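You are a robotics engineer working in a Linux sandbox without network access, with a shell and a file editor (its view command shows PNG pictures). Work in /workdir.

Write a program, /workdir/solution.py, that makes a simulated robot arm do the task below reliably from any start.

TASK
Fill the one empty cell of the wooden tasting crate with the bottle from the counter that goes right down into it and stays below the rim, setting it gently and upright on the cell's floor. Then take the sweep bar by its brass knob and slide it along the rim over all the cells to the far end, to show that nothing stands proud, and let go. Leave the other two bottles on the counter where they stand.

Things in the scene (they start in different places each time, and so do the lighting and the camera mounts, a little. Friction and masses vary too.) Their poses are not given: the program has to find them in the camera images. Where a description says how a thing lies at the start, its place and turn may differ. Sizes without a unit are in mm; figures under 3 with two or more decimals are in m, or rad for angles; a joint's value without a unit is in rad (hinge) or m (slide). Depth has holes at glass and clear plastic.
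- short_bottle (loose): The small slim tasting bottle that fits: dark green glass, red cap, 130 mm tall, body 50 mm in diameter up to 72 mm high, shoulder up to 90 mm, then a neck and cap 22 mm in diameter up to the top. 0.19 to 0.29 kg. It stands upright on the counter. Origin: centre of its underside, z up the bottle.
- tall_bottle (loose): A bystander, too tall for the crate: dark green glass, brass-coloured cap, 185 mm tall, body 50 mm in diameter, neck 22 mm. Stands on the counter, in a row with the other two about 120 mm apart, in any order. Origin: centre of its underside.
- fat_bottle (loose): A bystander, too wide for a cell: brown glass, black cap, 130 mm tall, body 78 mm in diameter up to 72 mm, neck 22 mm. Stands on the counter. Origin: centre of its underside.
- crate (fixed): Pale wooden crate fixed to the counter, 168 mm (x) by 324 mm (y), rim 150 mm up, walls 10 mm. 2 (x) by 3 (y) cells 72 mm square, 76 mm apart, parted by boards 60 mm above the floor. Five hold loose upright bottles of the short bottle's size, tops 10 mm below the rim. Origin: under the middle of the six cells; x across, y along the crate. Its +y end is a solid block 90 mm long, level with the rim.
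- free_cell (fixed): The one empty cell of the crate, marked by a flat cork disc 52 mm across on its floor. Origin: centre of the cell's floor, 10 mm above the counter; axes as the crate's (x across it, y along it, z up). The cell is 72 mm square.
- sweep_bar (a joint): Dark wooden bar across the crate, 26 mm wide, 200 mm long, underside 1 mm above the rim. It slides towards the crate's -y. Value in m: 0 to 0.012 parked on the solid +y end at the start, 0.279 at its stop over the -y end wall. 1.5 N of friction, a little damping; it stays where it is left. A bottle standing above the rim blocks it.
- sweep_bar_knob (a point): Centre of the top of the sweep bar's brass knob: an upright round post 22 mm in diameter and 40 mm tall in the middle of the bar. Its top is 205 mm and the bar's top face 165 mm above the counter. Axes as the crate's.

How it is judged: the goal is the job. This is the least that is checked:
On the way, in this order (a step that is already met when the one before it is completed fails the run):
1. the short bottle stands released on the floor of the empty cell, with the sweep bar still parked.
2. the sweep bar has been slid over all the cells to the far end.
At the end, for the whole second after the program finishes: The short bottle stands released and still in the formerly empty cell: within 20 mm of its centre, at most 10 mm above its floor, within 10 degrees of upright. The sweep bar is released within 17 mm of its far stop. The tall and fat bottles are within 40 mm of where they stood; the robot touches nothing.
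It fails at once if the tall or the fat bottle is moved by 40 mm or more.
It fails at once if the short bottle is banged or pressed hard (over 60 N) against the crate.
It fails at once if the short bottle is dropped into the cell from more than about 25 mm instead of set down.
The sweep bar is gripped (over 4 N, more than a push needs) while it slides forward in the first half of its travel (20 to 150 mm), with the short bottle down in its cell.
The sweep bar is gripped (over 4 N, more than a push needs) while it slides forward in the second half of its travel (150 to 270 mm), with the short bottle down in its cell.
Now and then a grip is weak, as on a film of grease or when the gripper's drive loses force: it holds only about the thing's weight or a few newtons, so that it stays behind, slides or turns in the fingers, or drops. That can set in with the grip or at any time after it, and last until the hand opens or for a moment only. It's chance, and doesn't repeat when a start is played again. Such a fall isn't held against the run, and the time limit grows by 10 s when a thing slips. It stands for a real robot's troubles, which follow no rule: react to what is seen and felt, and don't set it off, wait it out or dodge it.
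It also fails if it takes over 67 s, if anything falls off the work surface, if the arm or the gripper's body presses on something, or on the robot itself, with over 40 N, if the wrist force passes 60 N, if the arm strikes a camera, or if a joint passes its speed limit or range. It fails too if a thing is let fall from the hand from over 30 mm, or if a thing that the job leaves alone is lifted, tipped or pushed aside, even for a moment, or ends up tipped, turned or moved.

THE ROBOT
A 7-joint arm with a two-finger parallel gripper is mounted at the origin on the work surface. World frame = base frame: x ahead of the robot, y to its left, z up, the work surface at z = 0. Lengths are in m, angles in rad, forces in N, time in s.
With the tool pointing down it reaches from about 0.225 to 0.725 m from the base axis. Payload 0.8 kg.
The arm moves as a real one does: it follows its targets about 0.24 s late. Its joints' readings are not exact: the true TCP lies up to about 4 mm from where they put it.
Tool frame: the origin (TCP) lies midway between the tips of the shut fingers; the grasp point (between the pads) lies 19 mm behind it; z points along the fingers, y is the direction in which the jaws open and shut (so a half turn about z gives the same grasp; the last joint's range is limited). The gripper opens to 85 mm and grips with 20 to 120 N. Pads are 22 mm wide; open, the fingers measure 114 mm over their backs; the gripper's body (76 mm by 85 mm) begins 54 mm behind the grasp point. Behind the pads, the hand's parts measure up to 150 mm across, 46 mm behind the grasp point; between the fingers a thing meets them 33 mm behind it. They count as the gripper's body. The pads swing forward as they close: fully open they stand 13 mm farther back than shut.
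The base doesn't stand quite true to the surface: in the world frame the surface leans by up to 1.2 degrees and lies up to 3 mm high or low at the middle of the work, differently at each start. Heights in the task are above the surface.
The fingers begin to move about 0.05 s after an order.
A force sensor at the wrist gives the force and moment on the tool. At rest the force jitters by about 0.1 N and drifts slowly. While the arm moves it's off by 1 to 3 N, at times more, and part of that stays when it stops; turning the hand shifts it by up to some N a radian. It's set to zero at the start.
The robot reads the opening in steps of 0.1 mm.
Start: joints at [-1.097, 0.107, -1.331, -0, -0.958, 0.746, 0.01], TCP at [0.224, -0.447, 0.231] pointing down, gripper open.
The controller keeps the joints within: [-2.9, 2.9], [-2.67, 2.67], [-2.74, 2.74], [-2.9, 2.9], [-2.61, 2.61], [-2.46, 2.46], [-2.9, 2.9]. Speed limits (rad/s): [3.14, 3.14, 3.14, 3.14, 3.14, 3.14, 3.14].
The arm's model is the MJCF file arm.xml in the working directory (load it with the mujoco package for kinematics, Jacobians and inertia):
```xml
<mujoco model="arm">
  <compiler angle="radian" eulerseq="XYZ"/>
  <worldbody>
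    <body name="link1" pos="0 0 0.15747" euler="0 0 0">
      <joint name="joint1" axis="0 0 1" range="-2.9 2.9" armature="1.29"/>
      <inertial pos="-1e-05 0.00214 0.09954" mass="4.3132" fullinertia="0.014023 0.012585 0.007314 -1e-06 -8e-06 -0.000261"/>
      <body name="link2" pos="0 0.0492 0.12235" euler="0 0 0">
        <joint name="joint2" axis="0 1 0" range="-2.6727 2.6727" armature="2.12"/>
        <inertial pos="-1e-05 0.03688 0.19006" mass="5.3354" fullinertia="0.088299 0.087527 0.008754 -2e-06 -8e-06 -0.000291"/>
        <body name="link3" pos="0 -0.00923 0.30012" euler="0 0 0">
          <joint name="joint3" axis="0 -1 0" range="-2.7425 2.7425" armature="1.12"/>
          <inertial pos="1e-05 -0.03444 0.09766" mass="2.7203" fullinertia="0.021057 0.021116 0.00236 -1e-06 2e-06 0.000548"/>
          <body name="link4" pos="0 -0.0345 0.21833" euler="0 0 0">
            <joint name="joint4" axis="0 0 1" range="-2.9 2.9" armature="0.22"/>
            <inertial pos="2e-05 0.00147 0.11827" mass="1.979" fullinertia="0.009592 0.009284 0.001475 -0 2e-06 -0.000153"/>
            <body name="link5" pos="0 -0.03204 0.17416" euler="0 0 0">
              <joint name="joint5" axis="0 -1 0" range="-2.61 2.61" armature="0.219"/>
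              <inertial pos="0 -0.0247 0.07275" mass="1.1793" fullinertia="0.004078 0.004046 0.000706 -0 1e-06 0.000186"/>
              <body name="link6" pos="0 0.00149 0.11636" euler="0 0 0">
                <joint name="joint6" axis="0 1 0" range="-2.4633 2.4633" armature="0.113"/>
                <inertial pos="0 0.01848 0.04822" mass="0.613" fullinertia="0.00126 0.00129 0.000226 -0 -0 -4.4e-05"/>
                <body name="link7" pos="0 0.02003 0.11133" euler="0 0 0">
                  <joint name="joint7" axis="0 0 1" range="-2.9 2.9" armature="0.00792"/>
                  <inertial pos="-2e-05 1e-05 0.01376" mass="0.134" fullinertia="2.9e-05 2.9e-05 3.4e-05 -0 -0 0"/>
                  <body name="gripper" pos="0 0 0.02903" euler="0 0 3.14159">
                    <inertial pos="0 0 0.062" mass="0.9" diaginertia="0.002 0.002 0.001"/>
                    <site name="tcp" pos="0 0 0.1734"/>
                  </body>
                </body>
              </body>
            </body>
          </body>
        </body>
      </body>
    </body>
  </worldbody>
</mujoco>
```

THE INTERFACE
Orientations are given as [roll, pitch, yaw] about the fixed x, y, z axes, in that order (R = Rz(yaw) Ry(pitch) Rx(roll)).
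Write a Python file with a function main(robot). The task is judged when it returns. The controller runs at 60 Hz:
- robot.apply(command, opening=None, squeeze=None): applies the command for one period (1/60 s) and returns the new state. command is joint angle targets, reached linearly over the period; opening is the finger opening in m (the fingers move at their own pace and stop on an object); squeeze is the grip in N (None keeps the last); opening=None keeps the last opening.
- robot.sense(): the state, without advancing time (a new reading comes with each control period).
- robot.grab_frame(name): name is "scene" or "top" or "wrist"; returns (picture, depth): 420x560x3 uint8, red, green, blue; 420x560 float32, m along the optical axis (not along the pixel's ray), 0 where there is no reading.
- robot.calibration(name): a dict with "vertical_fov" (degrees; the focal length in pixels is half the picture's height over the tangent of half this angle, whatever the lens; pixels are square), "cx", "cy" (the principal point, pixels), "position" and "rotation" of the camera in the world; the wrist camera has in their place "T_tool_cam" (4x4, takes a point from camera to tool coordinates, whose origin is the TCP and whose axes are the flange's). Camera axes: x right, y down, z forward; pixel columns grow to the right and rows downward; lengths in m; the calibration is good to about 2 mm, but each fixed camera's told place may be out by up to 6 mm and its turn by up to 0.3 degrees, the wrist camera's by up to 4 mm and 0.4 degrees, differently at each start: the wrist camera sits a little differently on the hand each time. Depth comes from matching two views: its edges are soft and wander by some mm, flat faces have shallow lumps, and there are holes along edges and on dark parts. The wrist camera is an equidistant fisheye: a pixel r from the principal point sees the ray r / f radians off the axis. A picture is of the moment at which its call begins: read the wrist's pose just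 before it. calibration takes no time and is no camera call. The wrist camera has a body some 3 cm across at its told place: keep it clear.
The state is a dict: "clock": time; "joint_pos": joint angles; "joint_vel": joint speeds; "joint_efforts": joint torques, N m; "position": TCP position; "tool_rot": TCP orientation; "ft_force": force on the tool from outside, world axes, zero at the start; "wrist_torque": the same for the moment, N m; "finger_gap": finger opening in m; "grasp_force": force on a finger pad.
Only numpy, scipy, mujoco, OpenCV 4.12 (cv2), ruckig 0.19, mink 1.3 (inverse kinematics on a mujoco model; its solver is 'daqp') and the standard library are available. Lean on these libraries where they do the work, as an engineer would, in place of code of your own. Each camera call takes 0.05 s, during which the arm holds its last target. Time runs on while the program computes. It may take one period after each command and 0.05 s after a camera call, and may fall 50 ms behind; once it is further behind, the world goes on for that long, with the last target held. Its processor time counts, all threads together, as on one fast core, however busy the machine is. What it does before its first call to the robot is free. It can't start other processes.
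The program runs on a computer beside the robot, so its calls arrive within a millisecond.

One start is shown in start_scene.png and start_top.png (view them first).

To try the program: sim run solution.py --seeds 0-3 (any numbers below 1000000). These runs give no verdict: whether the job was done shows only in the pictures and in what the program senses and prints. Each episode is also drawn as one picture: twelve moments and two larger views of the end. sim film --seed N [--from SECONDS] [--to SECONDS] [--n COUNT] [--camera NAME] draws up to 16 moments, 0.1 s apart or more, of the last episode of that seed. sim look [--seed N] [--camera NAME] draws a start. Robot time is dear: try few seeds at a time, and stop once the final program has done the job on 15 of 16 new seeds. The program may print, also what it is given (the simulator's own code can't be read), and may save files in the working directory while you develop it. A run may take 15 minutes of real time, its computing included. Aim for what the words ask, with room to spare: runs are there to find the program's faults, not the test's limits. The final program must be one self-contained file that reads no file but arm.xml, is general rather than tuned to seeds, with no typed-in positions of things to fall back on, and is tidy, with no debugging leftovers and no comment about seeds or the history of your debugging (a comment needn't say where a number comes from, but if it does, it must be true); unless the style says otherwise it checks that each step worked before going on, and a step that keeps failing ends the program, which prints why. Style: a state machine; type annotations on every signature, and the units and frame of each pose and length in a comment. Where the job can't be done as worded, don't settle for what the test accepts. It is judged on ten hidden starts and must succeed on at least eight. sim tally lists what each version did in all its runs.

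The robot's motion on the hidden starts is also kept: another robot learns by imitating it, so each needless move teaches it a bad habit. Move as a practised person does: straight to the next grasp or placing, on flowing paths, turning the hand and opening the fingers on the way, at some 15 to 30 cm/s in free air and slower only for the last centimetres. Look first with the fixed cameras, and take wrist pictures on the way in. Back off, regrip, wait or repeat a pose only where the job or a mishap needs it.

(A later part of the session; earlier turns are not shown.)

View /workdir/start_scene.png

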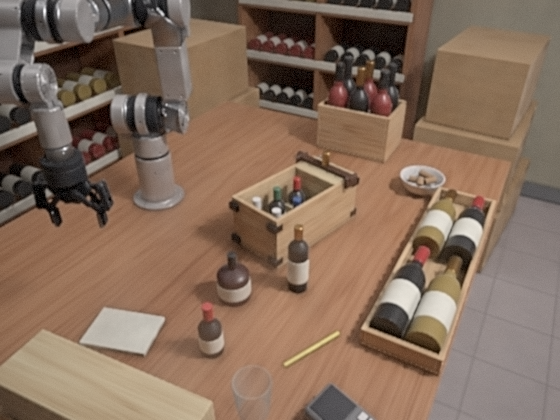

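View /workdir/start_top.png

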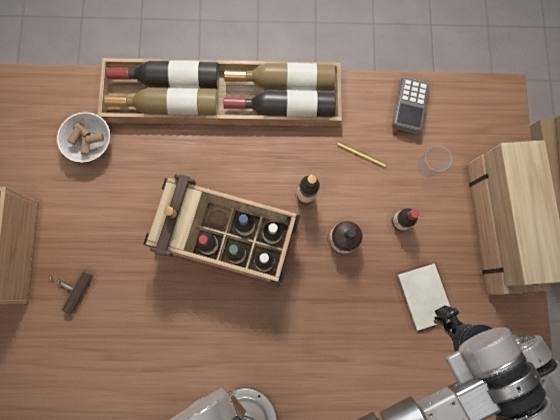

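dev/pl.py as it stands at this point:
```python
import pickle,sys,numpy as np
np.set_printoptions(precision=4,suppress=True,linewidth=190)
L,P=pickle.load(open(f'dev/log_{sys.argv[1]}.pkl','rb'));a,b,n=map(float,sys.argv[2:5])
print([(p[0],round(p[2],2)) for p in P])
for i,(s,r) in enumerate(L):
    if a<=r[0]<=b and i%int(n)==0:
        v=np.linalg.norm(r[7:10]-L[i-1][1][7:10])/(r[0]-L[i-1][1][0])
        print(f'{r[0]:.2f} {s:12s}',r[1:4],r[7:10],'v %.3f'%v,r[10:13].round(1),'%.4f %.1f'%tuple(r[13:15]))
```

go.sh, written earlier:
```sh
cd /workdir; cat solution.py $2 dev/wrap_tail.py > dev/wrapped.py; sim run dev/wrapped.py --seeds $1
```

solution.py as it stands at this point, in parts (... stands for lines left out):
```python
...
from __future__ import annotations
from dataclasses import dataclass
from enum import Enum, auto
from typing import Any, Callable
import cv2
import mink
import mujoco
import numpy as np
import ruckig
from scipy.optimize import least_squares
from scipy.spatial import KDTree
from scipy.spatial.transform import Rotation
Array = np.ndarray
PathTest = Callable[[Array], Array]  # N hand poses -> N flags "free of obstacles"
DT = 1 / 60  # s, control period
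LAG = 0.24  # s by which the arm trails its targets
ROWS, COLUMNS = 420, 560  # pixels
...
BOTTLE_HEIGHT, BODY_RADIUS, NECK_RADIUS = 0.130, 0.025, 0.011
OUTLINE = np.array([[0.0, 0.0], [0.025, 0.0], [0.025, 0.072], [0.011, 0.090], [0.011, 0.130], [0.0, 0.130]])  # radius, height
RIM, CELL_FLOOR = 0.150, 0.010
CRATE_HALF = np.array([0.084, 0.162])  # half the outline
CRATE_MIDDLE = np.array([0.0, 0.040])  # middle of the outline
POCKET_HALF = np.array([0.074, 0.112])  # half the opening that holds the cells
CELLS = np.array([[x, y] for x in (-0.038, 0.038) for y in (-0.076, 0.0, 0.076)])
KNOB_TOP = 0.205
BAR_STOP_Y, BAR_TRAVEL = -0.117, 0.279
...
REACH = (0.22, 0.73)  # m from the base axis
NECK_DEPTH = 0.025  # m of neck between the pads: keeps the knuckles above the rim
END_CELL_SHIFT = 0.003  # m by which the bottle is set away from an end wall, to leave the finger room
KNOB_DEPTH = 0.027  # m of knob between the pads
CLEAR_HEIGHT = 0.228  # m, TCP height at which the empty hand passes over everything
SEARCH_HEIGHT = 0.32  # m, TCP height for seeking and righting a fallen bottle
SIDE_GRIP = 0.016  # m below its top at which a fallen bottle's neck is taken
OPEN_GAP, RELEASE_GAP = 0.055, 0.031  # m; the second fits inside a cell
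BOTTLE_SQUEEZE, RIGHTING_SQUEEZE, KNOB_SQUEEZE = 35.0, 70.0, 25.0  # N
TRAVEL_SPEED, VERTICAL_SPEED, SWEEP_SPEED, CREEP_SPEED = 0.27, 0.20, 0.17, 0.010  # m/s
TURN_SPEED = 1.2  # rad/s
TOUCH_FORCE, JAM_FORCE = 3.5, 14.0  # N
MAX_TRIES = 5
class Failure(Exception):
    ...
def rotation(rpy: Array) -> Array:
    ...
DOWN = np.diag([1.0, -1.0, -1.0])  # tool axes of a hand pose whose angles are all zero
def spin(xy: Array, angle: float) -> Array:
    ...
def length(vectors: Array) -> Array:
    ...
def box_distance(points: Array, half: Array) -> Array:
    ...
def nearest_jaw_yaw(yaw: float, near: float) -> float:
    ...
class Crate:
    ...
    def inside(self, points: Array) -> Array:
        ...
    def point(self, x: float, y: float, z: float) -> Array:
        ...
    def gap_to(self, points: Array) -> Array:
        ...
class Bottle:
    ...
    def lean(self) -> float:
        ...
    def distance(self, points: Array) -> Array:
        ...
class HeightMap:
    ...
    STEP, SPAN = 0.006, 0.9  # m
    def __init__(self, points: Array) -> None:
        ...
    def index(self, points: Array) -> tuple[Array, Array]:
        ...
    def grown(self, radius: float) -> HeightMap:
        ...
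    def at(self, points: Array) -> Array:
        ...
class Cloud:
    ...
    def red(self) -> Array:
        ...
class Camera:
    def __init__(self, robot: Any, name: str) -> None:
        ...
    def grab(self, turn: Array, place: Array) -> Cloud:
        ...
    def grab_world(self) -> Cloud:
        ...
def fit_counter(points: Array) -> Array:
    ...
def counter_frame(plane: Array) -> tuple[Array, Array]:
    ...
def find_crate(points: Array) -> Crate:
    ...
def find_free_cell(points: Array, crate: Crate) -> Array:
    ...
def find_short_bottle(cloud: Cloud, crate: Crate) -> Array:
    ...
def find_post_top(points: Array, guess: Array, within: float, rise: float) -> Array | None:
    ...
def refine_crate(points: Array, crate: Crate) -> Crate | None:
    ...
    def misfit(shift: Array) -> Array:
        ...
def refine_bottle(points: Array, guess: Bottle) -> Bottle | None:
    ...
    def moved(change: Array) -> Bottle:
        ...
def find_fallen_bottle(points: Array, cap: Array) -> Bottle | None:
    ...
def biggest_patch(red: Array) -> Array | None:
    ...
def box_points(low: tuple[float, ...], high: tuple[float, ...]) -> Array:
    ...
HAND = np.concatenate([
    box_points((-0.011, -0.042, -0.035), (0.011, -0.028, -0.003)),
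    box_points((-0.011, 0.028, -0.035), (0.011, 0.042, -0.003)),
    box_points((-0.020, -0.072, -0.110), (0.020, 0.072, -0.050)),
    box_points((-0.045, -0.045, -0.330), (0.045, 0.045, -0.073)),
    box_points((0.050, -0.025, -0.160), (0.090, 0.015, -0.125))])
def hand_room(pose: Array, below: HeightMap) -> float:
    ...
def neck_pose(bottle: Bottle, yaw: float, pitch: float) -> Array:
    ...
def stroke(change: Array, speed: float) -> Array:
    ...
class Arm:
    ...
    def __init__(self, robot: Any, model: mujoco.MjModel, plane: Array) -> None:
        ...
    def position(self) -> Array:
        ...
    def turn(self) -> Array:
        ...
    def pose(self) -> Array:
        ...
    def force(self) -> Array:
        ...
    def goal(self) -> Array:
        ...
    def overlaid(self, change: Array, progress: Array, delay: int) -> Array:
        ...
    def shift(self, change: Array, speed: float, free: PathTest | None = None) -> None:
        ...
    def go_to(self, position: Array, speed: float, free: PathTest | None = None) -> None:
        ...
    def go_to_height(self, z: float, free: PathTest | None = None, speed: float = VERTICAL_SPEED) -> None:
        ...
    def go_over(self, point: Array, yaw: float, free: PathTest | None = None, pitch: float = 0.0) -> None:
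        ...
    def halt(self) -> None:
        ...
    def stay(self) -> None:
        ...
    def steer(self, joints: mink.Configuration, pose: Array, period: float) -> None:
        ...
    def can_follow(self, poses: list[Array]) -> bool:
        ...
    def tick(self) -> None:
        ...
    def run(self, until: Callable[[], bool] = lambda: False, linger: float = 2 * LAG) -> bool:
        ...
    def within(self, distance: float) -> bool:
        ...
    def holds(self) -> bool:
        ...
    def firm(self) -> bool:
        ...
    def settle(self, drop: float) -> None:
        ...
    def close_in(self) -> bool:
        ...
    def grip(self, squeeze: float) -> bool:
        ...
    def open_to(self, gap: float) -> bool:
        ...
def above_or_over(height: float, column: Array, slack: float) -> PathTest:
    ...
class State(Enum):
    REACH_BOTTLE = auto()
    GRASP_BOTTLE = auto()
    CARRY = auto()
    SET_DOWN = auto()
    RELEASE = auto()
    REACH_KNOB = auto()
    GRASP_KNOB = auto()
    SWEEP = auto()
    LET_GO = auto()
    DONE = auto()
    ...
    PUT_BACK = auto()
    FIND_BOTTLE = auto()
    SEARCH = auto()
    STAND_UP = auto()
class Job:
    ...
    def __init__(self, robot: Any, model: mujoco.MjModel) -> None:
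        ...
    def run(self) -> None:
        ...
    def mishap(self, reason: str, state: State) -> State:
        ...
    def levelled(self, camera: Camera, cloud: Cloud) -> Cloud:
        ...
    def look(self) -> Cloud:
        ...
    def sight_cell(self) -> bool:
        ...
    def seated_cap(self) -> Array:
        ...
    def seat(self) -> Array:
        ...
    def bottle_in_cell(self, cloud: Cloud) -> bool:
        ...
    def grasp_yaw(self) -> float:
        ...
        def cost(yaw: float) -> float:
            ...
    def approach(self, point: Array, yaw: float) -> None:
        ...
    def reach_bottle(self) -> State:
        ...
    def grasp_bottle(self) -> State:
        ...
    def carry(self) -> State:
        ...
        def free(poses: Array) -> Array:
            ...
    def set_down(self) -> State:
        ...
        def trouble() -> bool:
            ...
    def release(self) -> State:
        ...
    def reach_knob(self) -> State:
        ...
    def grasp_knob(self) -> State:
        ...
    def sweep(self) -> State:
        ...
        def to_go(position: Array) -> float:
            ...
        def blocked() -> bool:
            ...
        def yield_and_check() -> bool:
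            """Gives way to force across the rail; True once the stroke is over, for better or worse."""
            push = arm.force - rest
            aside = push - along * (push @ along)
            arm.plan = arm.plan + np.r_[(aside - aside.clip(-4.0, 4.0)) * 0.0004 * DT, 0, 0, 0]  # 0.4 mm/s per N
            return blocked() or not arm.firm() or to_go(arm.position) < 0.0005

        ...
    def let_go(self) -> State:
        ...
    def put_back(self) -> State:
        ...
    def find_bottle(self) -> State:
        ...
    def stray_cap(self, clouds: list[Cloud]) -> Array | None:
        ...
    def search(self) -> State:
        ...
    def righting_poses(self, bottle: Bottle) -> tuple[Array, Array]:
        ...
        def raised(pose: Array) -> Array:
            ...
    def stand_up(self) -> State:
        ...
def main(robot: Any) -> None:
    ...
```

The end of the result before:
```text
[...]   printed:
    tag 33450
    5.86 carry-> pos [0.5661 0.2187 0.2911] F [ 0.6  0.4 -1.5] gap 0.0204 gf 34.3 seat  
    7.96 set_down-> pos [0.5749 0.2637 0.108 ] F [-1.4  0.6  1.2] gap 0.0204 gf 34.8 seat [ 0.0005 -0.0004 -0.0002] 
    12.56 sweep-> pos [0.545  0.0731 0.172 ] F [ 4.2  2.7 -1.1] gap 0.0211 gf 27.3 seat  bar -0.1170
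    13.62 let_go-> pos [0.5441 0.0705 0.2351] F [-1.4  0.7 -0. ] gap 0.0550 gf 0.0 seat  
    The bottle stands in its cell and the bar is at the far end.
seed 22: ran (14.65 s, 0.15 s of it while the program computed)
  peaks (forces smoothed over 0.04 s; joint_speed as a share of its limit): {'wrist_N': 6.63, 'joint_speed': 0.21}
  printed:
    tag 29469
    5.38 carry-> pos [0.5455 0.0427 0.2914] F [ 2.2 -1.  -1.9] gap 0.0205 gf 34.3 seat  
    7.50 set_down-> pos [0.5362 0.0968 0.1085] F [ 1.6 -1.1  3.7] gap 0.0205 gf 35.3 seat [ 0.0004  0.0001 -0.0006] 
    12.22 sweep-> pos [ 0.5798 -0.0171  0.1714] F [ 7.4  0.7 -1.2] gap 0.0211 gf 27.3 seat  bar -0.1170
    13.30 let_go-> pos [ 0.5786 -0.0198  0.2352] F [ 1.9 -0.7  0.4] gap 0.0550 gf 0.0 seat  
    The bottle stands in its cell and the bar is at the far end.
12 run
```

```bash
cd /workdir; cat > dev/p5.py <<'E'
import sys,pickle,glob; sys.path[:0]=['.']
from solution import *
np.set_printoptions(precision=4,suppress=True,linewidth=150)
ims=[]
for f in sorted(glob.glob('dev/log_*')):
    L,P=pickle.load(open(f,'rb'))
    ax,o=counter_frame(fit_counter(P[0][5]));pp=(P[0][5]-o)@ax;c=find_crate(pp);cell=find_free_cell(pp,c)
    for x in P[2:]:c=refine_crate(x[5],c) or c
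    pts=P[-1][5];k=find_post_top(pts,c.point(0,-.117,.205),.025,.012);b=find_post_top(pts,c.point(*cell,.14),.02,.01)
    A=np.array([r for s,r in L]);S=np.array([s for s,r in L]);v=length(np.diff(A[:,7:10],axis=0))/np.diff(A[:,0])
    sd=A[(S=='set_down')|(S=='release')];sw=A[S=='sweep']
    print(f[8:13],cell,'knob',c.inside(k),'bottle',None if b is None else c.inside(b)-np.r_[cell,.14],'vmax %.2f'%v.max(),'setdown dF',np.ptp(sd[-50:,10:13],axis=0).round(1),'sweep min grip %.0f'%sw[:,14].min())
    im=np.full((150,800,3),255,'u1')
    cv2.polylines(im,[np.c_[A[1:,0]*53,145-v*380].astype('i4')],False,(0,0,0));cv2.polylines(im,[np.c_[A[:,0]*53,170-A[:,9]*480].astype('i4')],False,(0,0,255));ims.append(im)
cv2.imwrite('dev/O.png',np.hstack([np.vstack(ims[:4]),np.vstack(ims[4:8])]))
E
python dev/p5.py; sim film --seed 12 --from 6.8 --to 9.8 --n 12 --camera wrist
```

View /workdir/dev/O.png

```text
27693 [-0.038 -0.076] knob [ 0.0002 -0.1163  0.2047] bottle [ 0.0015  0.0022 -0.0004] vmax 0.34 setdown dF [2.3 2.1 6.7] sweep min grip 27
27929 [-0.038  0.076] knob [-0.0001 -0.1144  0.2047] bottle [ 0.0001 -0.0032 -0.0005] vmax 0.32 setdown dF [1.6 1.4 7. ] sweep min grip 27
28281 [0.038 0.076] knob [ 0.0002 -0.116   0.2043] bottle [-0.0011 -0.0064 -0.0003] vmax 0.27 setdown dF [1.6 1.7 6.1] sweep min grip 27
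28284 [0.038 0.076] knob [ 0.     -0.1137  0.2037] bottle [-0.0012 -0.0031 -0.0001] vmax 0.32 setdown dF [1.9 2.2 7.4] sweep min grip 27
29469 [-0.038  0.   ] knob [ 0.0003 -0.1158  0.2048] bottle [ 0.0001 -0.001  -0.0007] vmax 0.32 setdown dF [2.3 1.8 7.8] sweep min grip 27
29483 [0.038 0.076] knob [ 0.0005 -0.1166  0.205 ] bottle [-0.0003 -0.0045 -0.0005] vmax 0.27 setdown dF [2.3 1.7 5.4] sweep min grip 27
29707 [ 0.038 -0.076] knob [ 0.0004 -0.1162  0.2036] bottle [-0.0007  0.0024 -0.0011] vmax 0.34 setdown dF [1.8 1.7 6.2] sweep min grip 27
29904 [ 0.038 -0.076] knob [-0.0002 -0.116   0.2043] bottle [ 0.0007  0.0022 -0.    ] vmax 0.33 setdown dF [1.8 1.1 5.5] sweep min grip 27
29935 [ 0.038 -0.076] knob [-0.0002 -0.1134  0.204 ] bottle [ 0.0003  0.0027 -0.0004] vmax 0.33 setdown dF [1.7 1.8 5.4] sweep min grip 27
31237 [0.038 0.   ] knob [-0.0002 -0.1151  0.2049] bottle [-0.0004 -0.0012 -0.0002] vmax 0.28 setdown dF [1.9 1.7 5.8] sweep min grip 27
32925 [ 0.038 -0.076] knob [-0.0003 -0.115   0.2046] bottle [-0.0003  0.0034 -0.0002] vmax 0.32 setdown dF [2.  2.1 7.1] sweep min grip 27
33450 [0.038 0.076] knob [ 0.0008 -0.1161  0.2056] bottle [ 0.0008 -0.0037 -0.0004] vmax 0.27 setdown dF [2.2 2.1 6. ] sweep min grip 27
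picture: /workdir/pics/part_0_12.png
```

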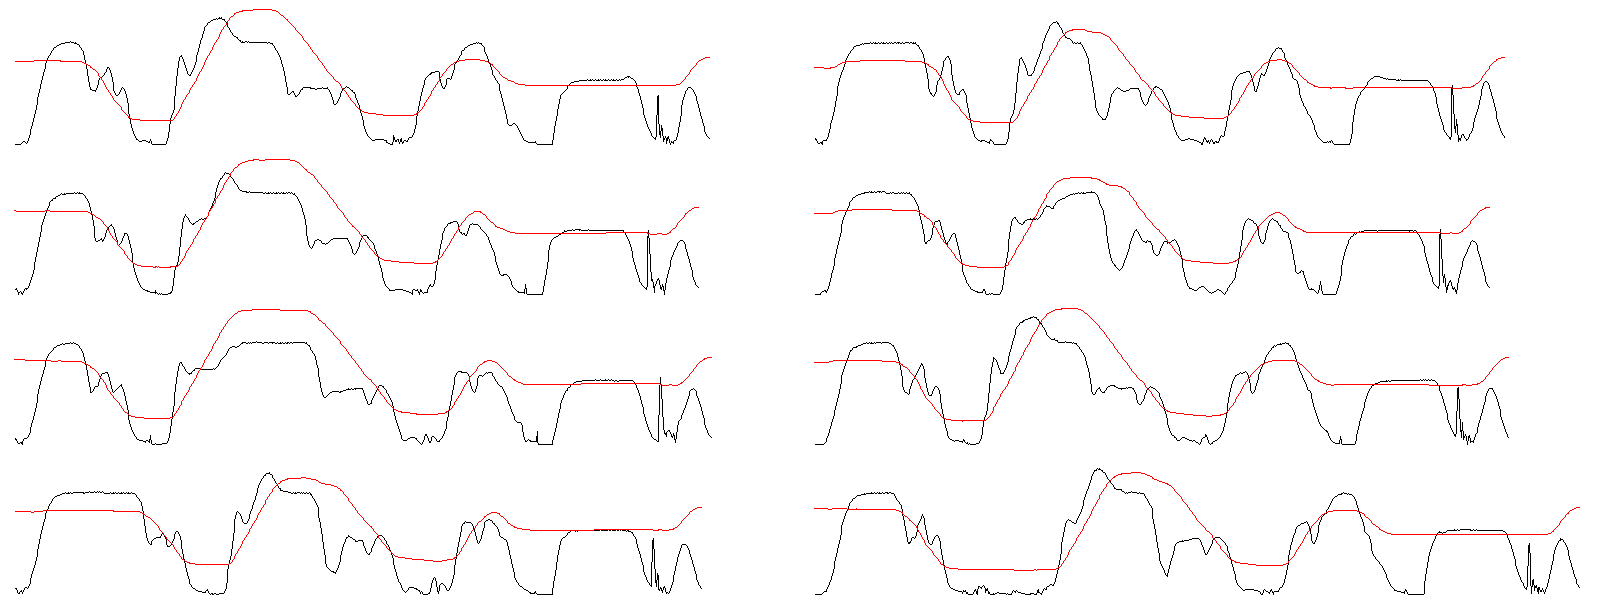

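```bash
cd /workdir; python dev/pl.py 27693 10 12.9 6; python dev/pl.py 28281 11.4 12.8 6
```

View /workdir/pics/part_0_12.png

```text
[('', 0.05), ('', 0.1), ('reach_bottle', 2.0), ('carry', 5.28), ('set_down', 6.15), ('set_down', 7.35), ('reach_knob', 8.22), ('reach_knob', 9.4), ('let_go', 13.43)]
10.03 grasp_knob   [0.6561 0.1935 0.1754] [0.6563 0.1933 0.1766] v 0.006 [0.8 0.3 0.5] 0.0292 0.0
10.13 sweep        [0.6561 0.1935 0.1754] [0.6563 0.1934 0.1765] v 0.001 [ 0.9  0.  -0.1] 0.0211 27.2
10.23 sweep        [0.6552 0.1918 0.1754] [0.6563 0.1934 0.1764] v 0.000 [ 0.4 -0.5  2.4] 0.0211 27.3
10.33 sweep        [0.6511 0.1846 0.1755] [0.6563 0.1934 0.1764] v 0.000 [0.5 0.1 5. ] 0.0211 27.6
10.43 sweep        [0.6438 0.1717 0.1757] [0.6563 0.1934 0.1764] v 0.003 [1.9 3.1 5.9] 0.0211 27.6
10.53 sweep        [0.6354 0.1569 0.1758] [0.6533 0.188  0.1764] v 0.102 [3.6 3.4 4.9] 0.0211 27.5
10.63 sweep        [0.6271 0.1422 0.176 ] [0.6471 0.1767 0.1764] v 0.138 [2.  2.5 4.3] 0.0211 27.4
10.73 sweep        [0.6187 0.1274 0.1761] [0.6399 0.1637 0.1765] v 0.158 [1.9 2.1 2.1] 0.0211 27.3
10.83 sweep        [0.6103 0.1126 0.1761] [0.6319 0.1494 0.1765] v 0.167 [1.8 2.1 1.8] 0.0211 27.2
10.93 sweep        [0.6019 0.0978 0.1761] [0.6238 0.1347 0.1765] v 0.169 [2.8 2.3 0.7] 0.0211 27.1
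11.03 sweep        [0.5935 0.083  0.1761] [0.6156 0.1198 0.1765] v 0.171 [2.8 2.8 1.2] 0.0211 27.1
11.13 sweep        [0.5852 0.0682 0.1761] [0.6073 0.1049 0.1765] v 0.171 [ 2.5  2.  -0. ] 0.0211 27.1
11.23 sweep        [0.5768 0.0534 0.1761] [0.5991 0.09   0.1765] v 0.172 [2.7 1.4 0.1] 0.0211 27.0
11.33 sweep        [0.5684 0.0386 0.1761] [0.5908 0.075  0.1765] v 0.172 [ 3.2  2.4 -0.3] 0.0211 27.0
11.43 sweep        [0.56   0.0238 0.1761] [0.5825 0.0601 0.1765] v 0.172 [ 1.5  1.5 -0.7] 0.0211 27.0
11.53 sweep        [0.5516 0.009  0.1761] [0.5742 0.0451 0.1765] v 0.172 [ 3.   1.4 -2.2] 0.0211 26.9
11.63 sweep        [ 0.5433 -0.0058  0.1761] [0.5659 0.0302 0.1765] v 0.172 [ 4.4  2.  -1. ] 0.0211 26.9
11.73 sweep        [ 0.5349 -0.0206  0.1761] [0.5577 0.0152 0.1765] v 0.172 [ 5.3  1.  -2.4] 0.0211 26.9
11.83 sweep        [ 0.5268 -0.0347  0.1761] [ 0.5491 -0.0002  0.1765] v 0.180 [ 5.7  0.3 -2.4] 0.0211 26.7
11.93 sweep        [ 0.5211 -0.0449  0.1761] [ 0.5405 -0.0157  0.1765] v 0.175 [ 4.8  0.5 -3.9] 0.0211 26.7
12.03 sweep        [ 0.519  -0.0486  0.1761] [ 0.5326 -0.0299  0.1765] v 0.150 [ 5.8  0.3 -3.3] 0.0211 26.6
12.13 sweep        [ 0.5188 -0.049   0.1761] [ 0.5268 -0.0403  0.1765] v 0.094 [ 6.8 -0.9 -3.6] 0.0211 26.6
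12.23 sweep        [ 0.5188 -0.049   0.1761] [ 0.5237 -0.046   0.1765] v 0.047 [ 6.8 -1.5 -4.6] 0.0211 26.6
12.33 let_go       [ 0.5189 -0.049   0.1761] [ 0.5223 -0.0485  0.1765] v 0.019 [ 7.1 -1.8 -4.8] 0.0211 26.6
12.43 let_go       [ 0.5189 -0.049   0.1761] [ 0.516  -0.0488  0.1763] v 0.079 [-0.9  0.  -0.4] 0.0295 0.0
12.53 let_go       [ 0.5189 -0.049   0.1766] [ 0.5172 -0.0491  0.1768] v 0.015 [ 1.  -0.6  0.8] 0.0444 0.0
12.63 let_go       [ 0.5189 -0.049   0.1812] [ 0.5174 -0.0491  0.1764] v 0.012 [ 1.8  0.  -0. ] 0.0549 0.0
12.73 let_go       [ 0.5189 -0.049   0.1931] [ 0.5175 -0.0491  0.1768] v 0.011 [ 1.4 -0.1 -0.3] 0.0550 0.0
12.83 let_go       [ 0.5189 -0.049   0.2094] [ 0.517  -0.0487  0.1801] v 0.067 [ 1.2  0.3 -0.8] 0.0550 0.0
[('', 0.05), ('', 0.1), ('reach_bottle', 1.98), ('carry', 5.93), ('set_down', 6.78), ('set_down', 7.92), ('reach_knob', 8.77), ('reach_knob', 9.47), ('let_go', 13.47)]
11.42 sweep        [0.5034 0.0859 0.1782] [0.5197 0.1221 0.1796] v 0.170 [ 0.8  1.8 -0.7] 0.0211 26.9
11.52 sweep        [0.4971 0.0701 0.1782] [0.5135 0.1062 0.1797] v 0.171 [ 0.7  1.4 -0.3] 0.0211 26.9
11.62 sweep        [0.4908 0.0543 0.1782] [0.5073 0.0904 0.1797] v 0.169 [ 0.9  1.7 -0.4] 0.0211 26.9
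11.72 sweep        [0.4844 0.0386 0.1782] [0.5012 0.0747 0.1798] v 0.169 [0.8 0.1 0.3] 0.0211 27.0
11.82 sweep        [0.4782 0.0231 0.1782] [0.495  0.0589 0.1799] v 0.169 [1.8 1.1 1.3] 0.0211 27.1
11.92 sweep        [0.4734 0.0109 0.1783] [0.4889 0.0432 0.1799] v 0.168 [-0.1  0.6  0.2] 0.0211 27.1
12.02 sweep        [0.4712 0.0055 0.1783] [0.483  0.0281 0.18  ] v 0.152 [0.7 0.3 1.1] 0.0211 27.1
12.12 sweep        [0.4709 0.0047 0.1783] [0.4784 0.0162 0.1801] v 0.105 [ 1.9 -0.3  2. ] 0.0211 27.1
12.22 sweep        [0.4709 0.0047 0.1783] [0.4758 0.0095 0.1801] v 0.050 [ 2.5 -0.7  3.9] 0.0211 27.3
12.32 sweep        [0.4709 0.0047 0.1784] [0.4746 0.0066 0.1801] v 0.020 [ 2.9 -0.3  4.7] 0.0211 27.4
12.42 let_go       [0.471  0.0047 0.1785] [0.4742 0.0054 0.1801] v 0.009 [ 3.5 -0.2  5.2] 0.0211 27.4
12.52 let_go       [0.471  0.0047 0.1785] [0.4648 0.0057 0.1759] v 0.052 [-3.8 -0.  -1. ] 0.0343 0.0
12.62 let_go       [0.471  0.0047 0.1798] [0.4665 0.0052 0.177 ] v 0.038 [-2.5 -0.   0.5] 0.0493 0.0
12.72 let_go       [0.471  0.0047 0.1868] [0.4673 0.0052 0.1763] v 0.030 [-1.4  0.6 -0.6] 0.0550 0.0
```

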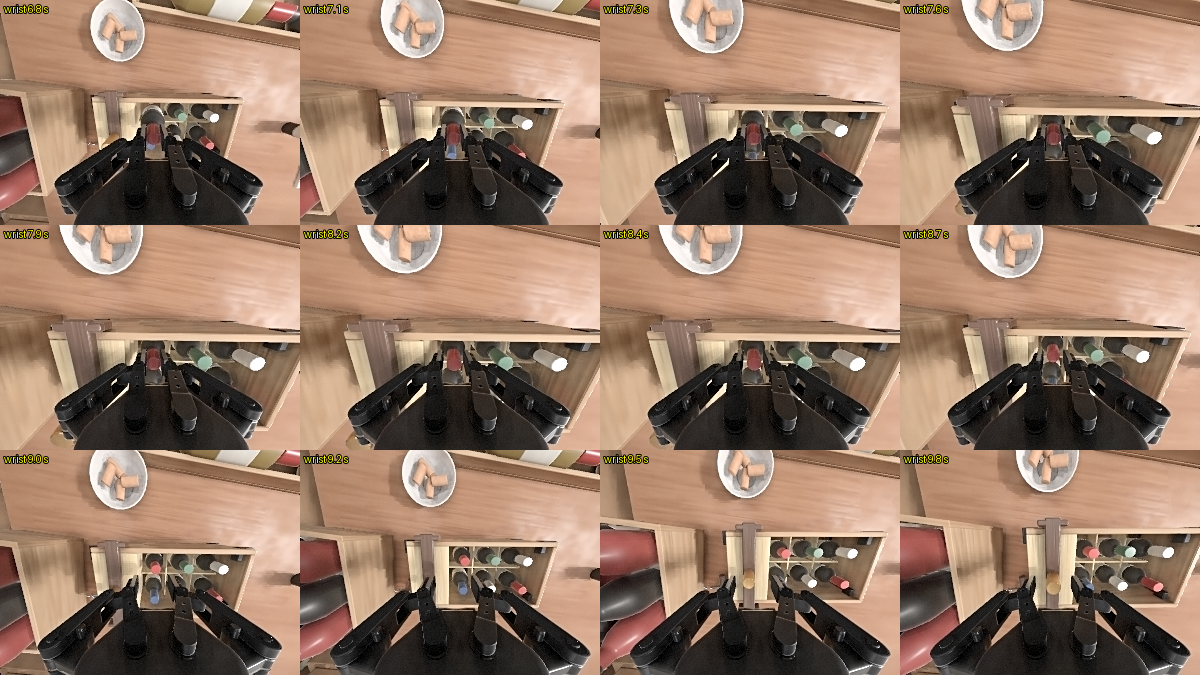

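```bash
cd /workdir; python - <<'E'
s=open('solution.py').read()
def rep(a,b):
    global s
    assert s.count(a)==1,(s.count(a),a)
    s=s.replace(a,b)
rep('''            """Gives way to force across the rail; True once the stroke is over, for better or worse."""
            push = arm.force - rest
            aside = push - along * (push @ along)
            arm.plan = arm.plan + np.r_[(aside - aside.clip(-4.0, 4.0)) * 0.0004 * DT, 0, 0, 0]  # 0.4 mm/s per N
''','''            """Lets the plan drift to where the rail leads the hand; True once the stroke is done or has to stop."""
            offset = arm.position - arm.plan[0, :3]
            aside = offset - along * (offset @ along)
            arm.plan = arm.plan + np.r_[aside * DT / LAG, 0.0, 0.0, 0.0]
''')
open('solution.py','w').write(s)
E
cat > dev/drop.py <<'E'

_t0=Arm.tick;_D={'done':False,'start':None,'n':0,'k':0,'job':None}
_i0=Job.__init__
def _i(self,r,m):_i0(self,r,m);_D['job']=self
Job.__init__=_i
def _dt(self):
    j=_D['job'];mode=MODES[int(self.robot.calibration('top')['position'][0]*1e5)]
    if not _D['done'] and self.opening==0 and (self.holds() or _D['n']):
        if _D['start'] is None:_D['start']=self.position.copy();print('mode',mode)
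        hit=_D['n'] or {'near':length(self.position[:2]-_D['start'][:2])>.01,'mid':length(self.position[:2]-_D['start'][:2])>.05,
             'crate':j.crate.gap_to(self.position)<0.0,'cell':_ST[0]=='set_down' and self.position[2]<.2}[mode]
        if hit:
            _D['n']+=1
            if _D['n']<9:
                self.opening=.026;_t0(self);self.opening=0.0;return
            _D['done']=True;print('dropped',self.position)
    if _ST[0]=='sweep' and _D['k']<2 and j.crate.inside(self.position)[1]<.08:
        _D['k']=1;self.opening=.024;_t0(self);self.opening=0.0;return
    if _D['k']==1:_D['k']=2
    _t0(self)
Arm.tick=_dt
_rp=Job.righting_poses
def _r2(self,b):
    print(b,b.lean);t=self.arm.state['clock'];r=_rp(self,b);print(r,self.arm.robot.sense()['clock']-t);return r
Job.righting_poses=_r2
MODES={27693:'cell',28284:'crate',32925:'near',29935:'crate',28281:'cell',29483:'mid'}
E
sh dev/go.sh 11-16 dev/drop.py | grep -v -e 'release->' -e 'grasp_' 
```

```text
seed 11: ran (15.37 s, 0.16 s of it while the program computed)
  peaks (forces smoothed over 0.04 s; joint_speed as a share of its limit): {'wrist_N': 5.44, 'joint_speed': 0.26}
  printed:
    tag 27693
    2.52 reach_bottle-> pos [ 0.497  -0.4395  0.1054] F [0.5 0.  0.3] gap 0.0550 gf 0.0 seat  
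    mode cell
    5.22 carry-> pos [ 0.5024 -0.0401  0.3296] F [ 1.5  2.1 -2.8] gap 0.0205 gf 34.3 seat  
    dropped [0.5115 0.0079 0.1846]
    6.5 s: the bottle slipped out of the fingers; going on with FIND_BOTTLE
    6.51 set_down-> pos [0.5107 0.0081 0.1638] F [ 0.6  0.5 -0.9] gap 0.0126 gf 0.0 seat [ 0.0012 -0.      0.0495] 
    6.74 find_bottle-> pos [0.5106 0.0082 0.1545] F [2.7 1.1 1.5] gap 0.0303 gf 0.0 seat  
    8.82 reach_knob-> pos [0.655  0.1908 0.1784] F [ 1.2 -0.4  0. ] gap 0.0550 gf 0.0 seat  
    11.5 s: the grip on the knob went weak; going on with GRASP_KNOB
    11.54 sweep-> pos [0.582  0.0621 0.1764] F [3.3 0.6 0.8] gap 0.0240 gf 0.7 seat  bar 0.0098
    12.96 sweep-> pos [ 0.521  -0.048   0.1766] F [ 4.3  0.2 -3.8] gap 0.0211 gf 26.8 seat  bar -0.1170
    14.03 let_go-> pos [ 0.5196 -0.0504  0.2353] F [1.3 0.5 0.5] gap 0.0550 gf 0.0 seat  
    The bottle stands in its cell and the bar is at the far end.
seed 12: ran (28.1 s, 0.32 s of it while the program computed)
  peaks (forces smoothed over 0.04 s; joint_speed as a share of its limit): {'wrist_N': 4.53, 'joint_speed': 0.35}
  printed:
    tag 28284
    3.61 reach_bottle-> pos [ 0.5948 -0.0243  0.1176] F [ 0.3 -0.4 -0.3] gap 0.0550 gf 0.0 seat  
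    mode crate
    dropped [0.5593 0.1724 0.2964]
    5.7 s: the bottle slipped out of the fingers; going on with FIND_BOTTLE
    5.67 carry-> pos [0.5519 0.212  0.2975] F [ 0.4 -1.9 -2.9] gap 0.0126 gf 0.0 seat  
    5.97 find_bottle-> pos [0.5377 0.2835 0.2923] F [ 0.9  0.1 -0.3] gap 0.0403 gf 0.0 seat  
    8.9 s: the bottle has fallen over; going on with STAND_UP
    8.88 search-> pos [0.5611 0.2202 0.32  ] F [ 1.2 -0.8 -0.2] gap 0.0550 gf 0.0 seat  
    Bottle(top=array([0.5599, 0.2161, 0.2216]), axis=array([-0.0146, -0.0256,  0.9996])) 0.0294528624405324
    (array([ 0.5601,  0.2165,  0.1926,  0.    , -0.    ,  1.0504]), array([0.4571, 0.0216, 0.101 , 0.    , 0.0295, 1.574 ])) 0.2583000000000002
    15.25 stand_up-> pos [0.4584 0.0216 0.1119] F [ 2.5  0.  -0.3] gap 0.0543 gf 0.0 seat  
    15.30 reach_bottle-> pos [0.4582 0.0214 0.112 ] F [ 2.7 -0.3 -0.3] gap 0.0550 gf 0.0 seat  
    17.77 carry-> pos [0.5199 0.2783 0.2865] F [-0.9 -1.5 -3. ] gap 0.0204 gf 34.3 seat  
    19.82 set_down-> pos [0.5368 0.3274 0.1226] F [ 1.5 -1.5  0.9] gap 0.0204 gf 34.6 seat [0.0005 0.0014 0.0003] 
    21.65 reach_knob-> pos [0.4876 0.4022 0.1904] F [ 0.6 -1.6  0.3] gap 0.0550 gf 0.0 seat  
    24.3 s: the grip on the knob went weak; going on with GRASP_KNOB
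    24.33 sweep-> pos [0.5054 0.2598 0.1872] F [2.4 0.6 0.3] gap 0.0240 gf 0.8 seat  bar 0.0097
    25.75 sweep-> pos [0.5219 0.1347 0.1874] F [2.  0.5 0.9] gap 0.0211 gf 27.2 seat  bar -0.1170
    26.75 let_go-> pos [0.5223 0.1318 0.2353] F [ 1.  -0.9 -0.2] gap 0.0550 gf 0.0 seat  
    The bottle stands in its cell and the bar is at the far end.
seed 13: ran (34.62 s, 0.3 s of it while the program computed)
  peaks (forces smoothed over 0.04 s; joint_speed as a share of its limit): {'wrist_N': 5.19, 'joint_speed': 0.65}
  printed:
    tag 32925
    2.92 reach_bottle-> pos [ 0.5753 -0.3423  0.1093] F [ 0.3 -1.  -0.4] gap 0.0550 gf 0.0 seat  
    mode near
    dropped [ 0.5805 -0.3086  0.2297]
    4.4 s: the bottle slipped out of the fingers; going on with FIND_BOTTLE
    4.42 carry-> pos [ 0.5852 -0.2729  0.2606] F [ 1.  -2.7  2.2] gap 0.0126 gf 0.0 seat  
    4.72 find_bottle-> pos [ 0.5938 -0.2011  0.2981] F [ 0.1 -1.2  0.7] gap 0.0403 gf 0.0 seat  
    8.1 s: the bottle has fallen over; going on with STAND_UP
    8.14 search-> pos [ 0.4926 -0.4107  0.3197] F [ 0.4 -1.  -0. ] gap 0.0550 gf 0.0 seat  
    Bottle(top=array([ 0.4838, -0.4281,  0.0259]), axis=array([-0.6017, -0.7987, -0.0039])) 1.574695320650468
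    (array([ 0.4985, -0.4086,  0.0161,  0.    ,  0.702 , -2.2164]), array([ 0.3467, -0.3092,  0.1056,  0.    , -0.8727, -1.1692])) 0.24160000000000004
    18.45 stand_up-> pos [ 0.3472 -0.3095  0.1103] F [-0.6  3.5 -3.5] gap 0.0542 gf 0.0 seat  
    20.88 reach_bottle-> pos [ 0.3434 -0.3089  0.1111] F [ 0.6 -1.1 -0.3] gap 0.0550 gf 0.0 seat  
    23.50 carry-> pos [0.589  0.0092 0.2881] F [ 2.  -2.7 -3.1] gap 0.0204 gf 34.3 seat  
    25.65 set_down-> pos [0.6176 0.0475 0.1163] F [ 1.1 -2.5 -0.1] gap 0.0204 gf 34.5 seat [ 0.0018 -0.0007 -0.0002] 
    28.13 reach_knob-> pos [0.6471 0.277  0.1812] F [ 0.6 -2.4 -0.8] gap 0.0550 gf 0.0 seat  
    30.8 s: the grip on the knob went weak; going on with GRASP_KNOB
    30.83 sweep-> pos [0.6033 0.1385 0.1792] F [ 2.3 -1.2 -0.5] gap 0.0240 gf 0.7 seat  bar 0.0082
    32.23 sweep-> pos [0.5673 0.0194 0.1797] F [ 2.3 -1.2 -1.8] gap 0.0211 gf 27.1 seat  bar -0.1170
    33.27 let_go-> pos [0.5665 0.0171 0.2352] F [ 0.7 -2.  -0. ] gap 0.0550 gf 0.0 seat  
    The bottle stands in its cell and the bar is at the far end.
seed 14: ran (12.92 s, 0.16 s of it while the program computed)
  peaks (forces smoothed over 0.04 s; joint_speed as a share of its limit): {'wrist_N': 22.03, 'joint_speed': 0.17}
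  printed:
    tag 29935
    3.24 reach_bottle-> pos [ 0.6141 -0.1957  0.1056] F [ 0.2  0.4 -0.4] gap 0.0550 gf 0.0 seat  
    mode crate
    5.14 carry-> pos [ 0.6005 -0.0018  0.2912] F [ 2.   0.4 -2.3] gap 0.0204 gf 34.3 seat  
    dropped [0.597  0.0318 0.2865]
    5.5 s: the bottle slipped out of the fingers; going on with FIND_BOTTLE
    5.47 set_down-> pos [0.5961 0.0411 0.2828] F [-0.1  0.  -0.3] gap 0.0126 gf 0.0 seat [-0.0059  0.0006  0.1686] 
    5.78 find_bottle-> pos [0.5966 0.0413 0.2798] F [0.9 0.2 0.6] gap 0.0403 gf 0.0 seat  
    7.58 reach_knob-> pos [0.5173 0.2557 0.1781] F [ 0.5  0.6 -0.5] gap 0.0550 gf 0.0 seat  
    10.2 s: the grip on the knob went weak; going on with GRASP_KNOB
    10.24 sweep-> pos [0.5452 0.1181 0.1754] F [ 0.6  1.9 -1.6] gap 0.0240 gf 0.8 seat  bar 0.0108
    Stopped: the bar is blocked 25 mm short of its stop.
seed 15: ran (15.52 s, 0.22 s of it while the program computed)
  peaks (forces smoothed over 0.04 s; joint_speed as a share of its limit): {'wrist_N': 5.04, 'joint_speed': 0.29}
  printed:
    tag 28281
    2.53 reach_bottle-> pos [ 0.4719 -0.317   0.1107] F [ 0.5 -0.7 -0.1] gap 0.0550 gf 0.0 seat  
    mode cell
    5.88 carry-> pos [0.5598 0.1215 0.327 ] F [-1.6  1.5 -3.1] gap 0.0204 gf 34.3 seat  
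    dropped [0.579  0.1699 0.1852]
    7.2 s: the bottle slipped out of the fingers; going on with FIND_BOTTLE
    7.17 set_down-> pos [0.5788 0.1696 0.1642] F [-1.6 -0.6 -1.1] gap 0.0126 gf 0.0 seat [0.0011 0.0003 0.0477] 
    7.40 find_bottle-> pos [0.5778 0.1692 0.154 ] F [-1.7 -0.2 -0.2] gap 0.0303 gf 0.0 seat  
    8.95 reach_knob-> pos [0.574  0.261  0.1812] F [-2.1  0.3 -0.3] gap 0.0550 gf 0.0 seat  
    11.6 s: the grip on the knob went weak; going on with GRASP_KNOB
    11.62 sweep-> pos [0.5213 0.1287 0.1793] F [-0.1  0.8  1. ] gap 0.0240 gf 0.7 seat  bar 0.0110
    13.05 sweep-> pos [0.4747 0.0103 0.1796] F [-0.2  1.4  1. ] gap 0.0211 gf 26.7 seat  bar -0.1170
    14.10 let_go-> pos [0.4738 0.008  0.2353] F [-2.3  0.3 -0.5] gap 0.0550 gf 0.0 seat  
    The bottle stands in its cell and the bar is at the far end.
seed 16: ran (34.65 s, 0.3 s of it while the program computed)
  peaks (forces smoothed over 0.04 s; joint_speed as a share of its limit): {'wrist_N': 4.1, 'joint_speed': 0.7}
  printed:
    tag 29483
    3.17 reach_bottle-> pos [ 0.4984 -0.0934  0.1126] F [-0.4 -1.1  0.5] gap 0.0550 gf 0.0 seat  
    mode mid
    dropped [ 0.5369 -0.0162  0.2955]
    5.2 s: the bottle slipped out of the fingers; going on with FIND_BOTTLE
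    5.16 carry-> pos [0.554  0.0194 0.2977] F [2.8 0.4 1.9] gap 0.0126 gf 0.0 seat  
    5.46 find_bottle-> pos [0.5848 0.0852 0.2965] F [ 2.2  1.9 -0.4] gap 0.0403 gf 0.0 seat  
    8.9 s: the bottle has fallen over; going on with STAND_UP
    8.91 search-> pos [ 0.534  -0.1402  0.3203] F [2.7 1.3 0.2] gap 0.0550 gf 0.0 seat  
    Bottle(top=array([ 0.5342, -0.156 ,  0.028 ]), axis=array([-0.0117, -0.9999, -0.0057])) 1.5764507373222314
    (array([ 0.5345, -0.1316,  0.0182,  0.    ,  0.7038, -1.5825]), array([ 0.4713, -0.2222,  0.1056,  0.    , -0.8727, -1.5825])) 0.2416999999999998
    19.08 stand_up-> pos [ 0.4712 -0.2226  0.1045] F [-2.9  0.1  3.3] gap 0.0542 gf 0.0 seat  
    21.73 reach_bottle-> pos [ 0.469  -0.2162  0.1096] F [1.4 0.2 0.1] gap 0.0550 gf 0.0 seat  
    24.30 carry-> pos [0.6128 0.1402 0.2851] F [ 4.5  2.8 -1.5] gap 0.0204 gf 34.3 seat  
    26.30 set_down-> pos [0.6336 0.1905 0.1185] F [3.2 2.3 2.1] gap 0.0204 gf 34.8 seat [ 0.0001  0.0004 -0.0001] 
    28.20 reach_knob-> pos [0.5976 0.2711 0.1828] F [ 3.1  1.8 -0.4] gap 0.0550 gf 0.0 seat  
    30.9 s: the grip on the knob went weak; going on with GRASP_KNOB
    30.85 sweep-> pos [0.5976 0.1294 0.182 ] F [ 4.4  3.  -0.2] gap 0.0240 gf 0.6 seat  bar 0.0121
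    32.28 sweep-> pos [0.5971 0.0009 0.1823] F [ 4.8  3.2 -0.1] gap 0.0211 gf 27.2 seat  bar -0.1170
    33.30 let_go-> pos [ 0.5972 -0.0019  0.2351] F [ 3.7  2.1 -0.3] gap 0.0550 gf 0.0 seat  
    The bottle stands in its cell and the bar is at the far end.
seed 11 drawn, picture: /workdir/pics/film_45_11.png
seed 12 drawn, picture: /workdir/pics/film_45_12.png
seed 13 drawn, picture: /workdir/pics/film_45_13.png
seed 14 drawn, picture: /workdir/pics/film_45_14.png
seed 15 drawn, picture: /workdir/pics/film_45_15.png
seed 16 drawn, picture: /workdir/pics/film_45_16.png
6 run
```

View /workdir/pics/film_45_14.png

View /workdir/pics/film_45_12.png

```bash
cd /workdir; cat > dev/p6.py <<'E'
import sys,pickle,glob; sys.path[:0]=['.']
from solution import *
np.set_printoptions(precision=4,suppress=True,linewidth=150)
L,P=pickle.load(open('dev/log_29935.pkl','rb'))
ax,o=counter_frame(fit_counter(P[0][5]));pp=(P[0][5]-o)@ax;c=find_crate(pp);cell=find_free_cell(pp,c)
for x in P[2:]:
    c=refine_crate(x[5],c) or c
    b=find_post_top(x[5],c.point(*cell,.14),.02,.008);red=c.inside(Cloud(x[5],x[6]).red());red=red[length(red[:,:2]-cell)<.05]
    print(x[0],x[2],None if b is None else c.inside(b)-np.r_[cell,.14],len(red),red.mean(0) if len(red) else 0)
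E
python dev/p6.py; python dev/pl.py 29935 11 12 4
```

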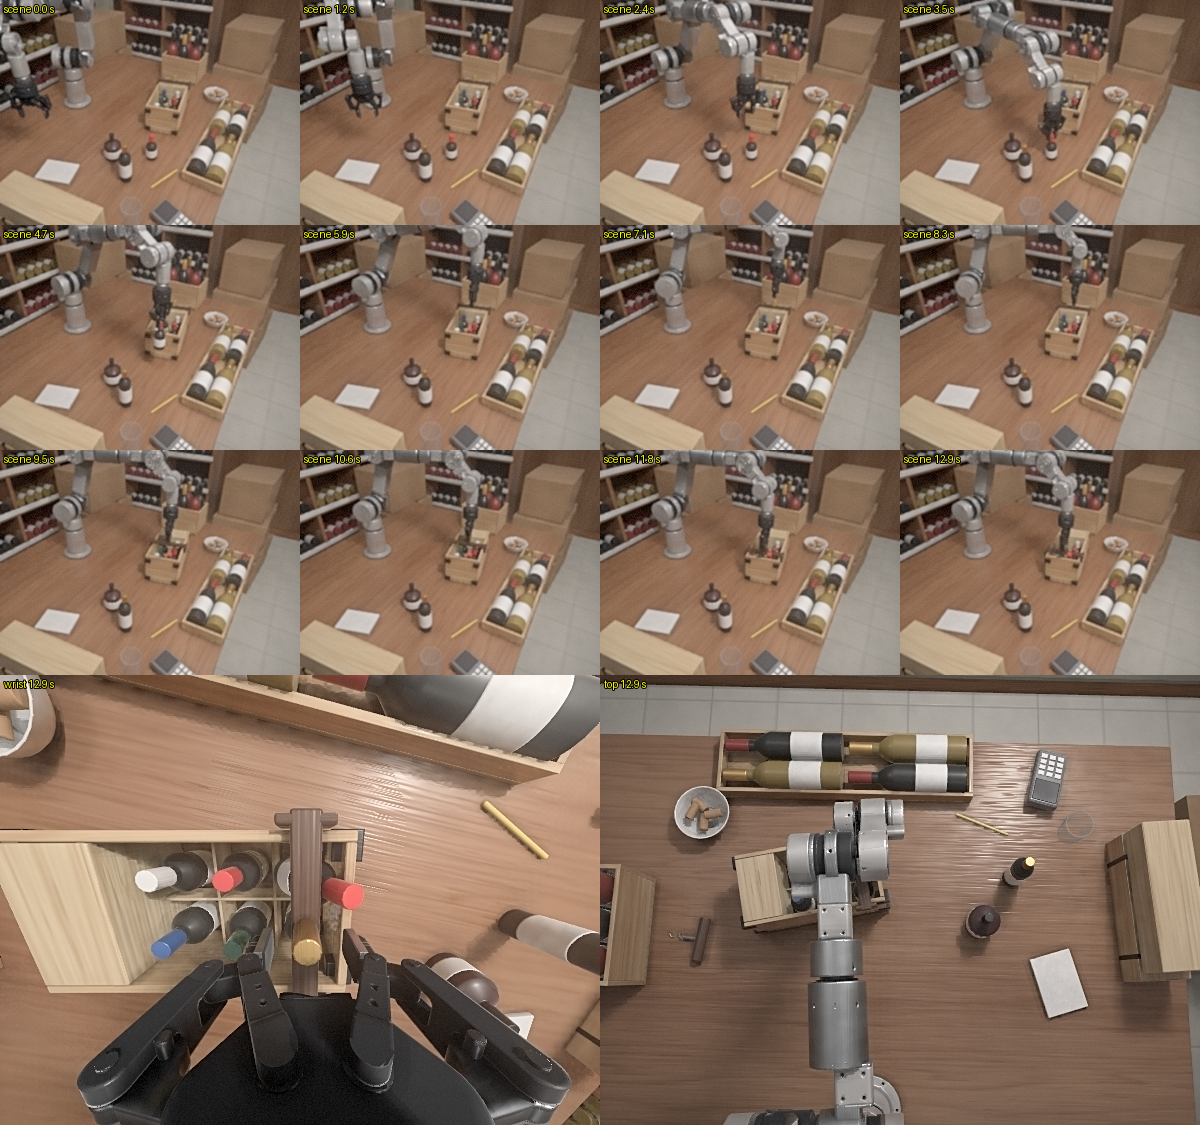

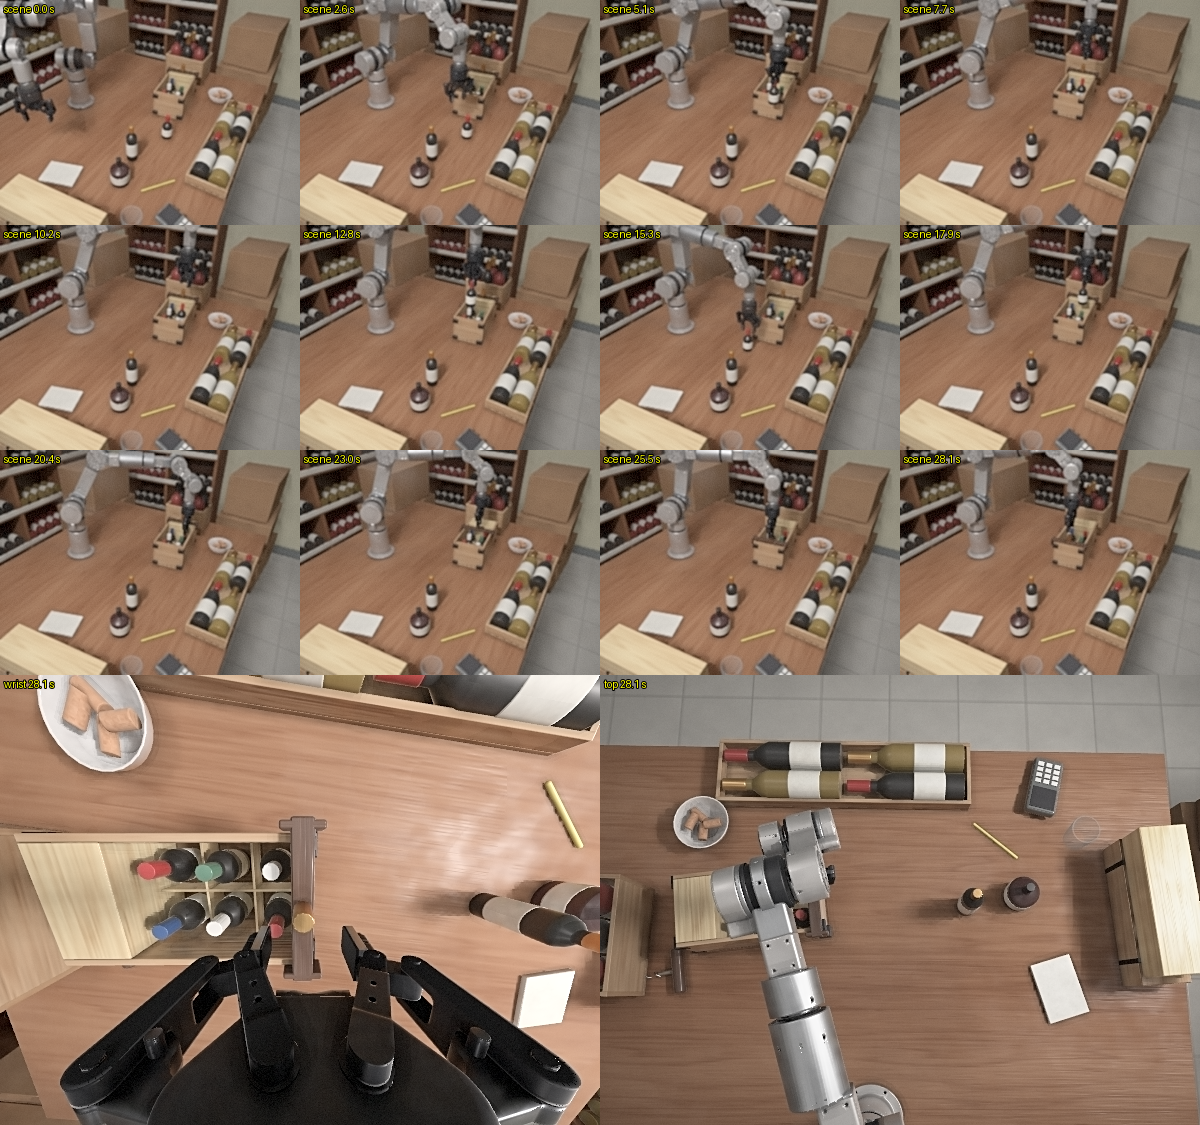

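```text
reach_bottle 2.275 None 0 0
reach_bottle 2.6917 None 0 0
carry 5.1917 None 2438 [ 0.0308 -0.1146  0.311 ]
find_bottle 5.825 [-0.0045 -0.0064  0.0027] 823 [ 0.0342 -0.1051  0.1719]
reach_knob 7.1917 [-0.0052 -0.0029  0.0008] 372 [ 0.0336 -0.0947  0.1593]
[('', 0.05), ('', 0.1), ('reach_bottle', 2.27), ('reach_bottle', 2.69), ('carry', 5.19), ('find_bottle', 5.83), ('reach_knob', 7.19)]
11.06 sweep        [0.5642 0.027  0.1757] [0.5566 0.0648 0.1757] v 0.167 [ 2.   2.5 -1.9] 0.0211 27.5
11.12 sweep        [0.5666 0.016  0.1757] [0.5589 0.054  0.1757] v 0.166 [ 1.6  3.3 -1.8] 0.0211 27.5
11.19 sweep        [0.5687 0.0057 0.1757] [0.5612 0.0431 0.1758] v 0.167 [ 1.4  2.2 -3. ] 0.0211 27.5
11.26 sweep        [ 0.5704 -0.0022  0.1757] [0.5635 0.0322 0.1758] v 0.168 [ 1.1  2.7 -3. ] 0.0211 27.5
11.32 sweep        [ 0.5715 -0.0069  0.1757] [0.5644 0.0281 0.1758] v 0.015 [-1.6 15.2 -0.7] 0.0211 28.5
11.39 sweep        [0.5644 0.028  0.1757] [0.5645 0.0275 0.1757] v 0.012 [-3.9 24.5  0.4] 0.0211 31.2
11.46 sweep        [0.5644 0.028  0.1757] [0.5654 0.0236 0.1749] v 0.074 [-2.2 20.7 -2.4] 0.0295 10.9
11.53 sweep        [0.5644 0.028  0.1757] [0.5662 0.0194 0.1741] v 0.060 [-0.7  4.5 -5.3] 0.0393 2.2
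11.59 sweep        [0.5644 0.028  0.1757] [0.5674 0.0167 0.1756] v 0.054 [ 1.4 -0.5 -0.6] 0.0493 0.0
```

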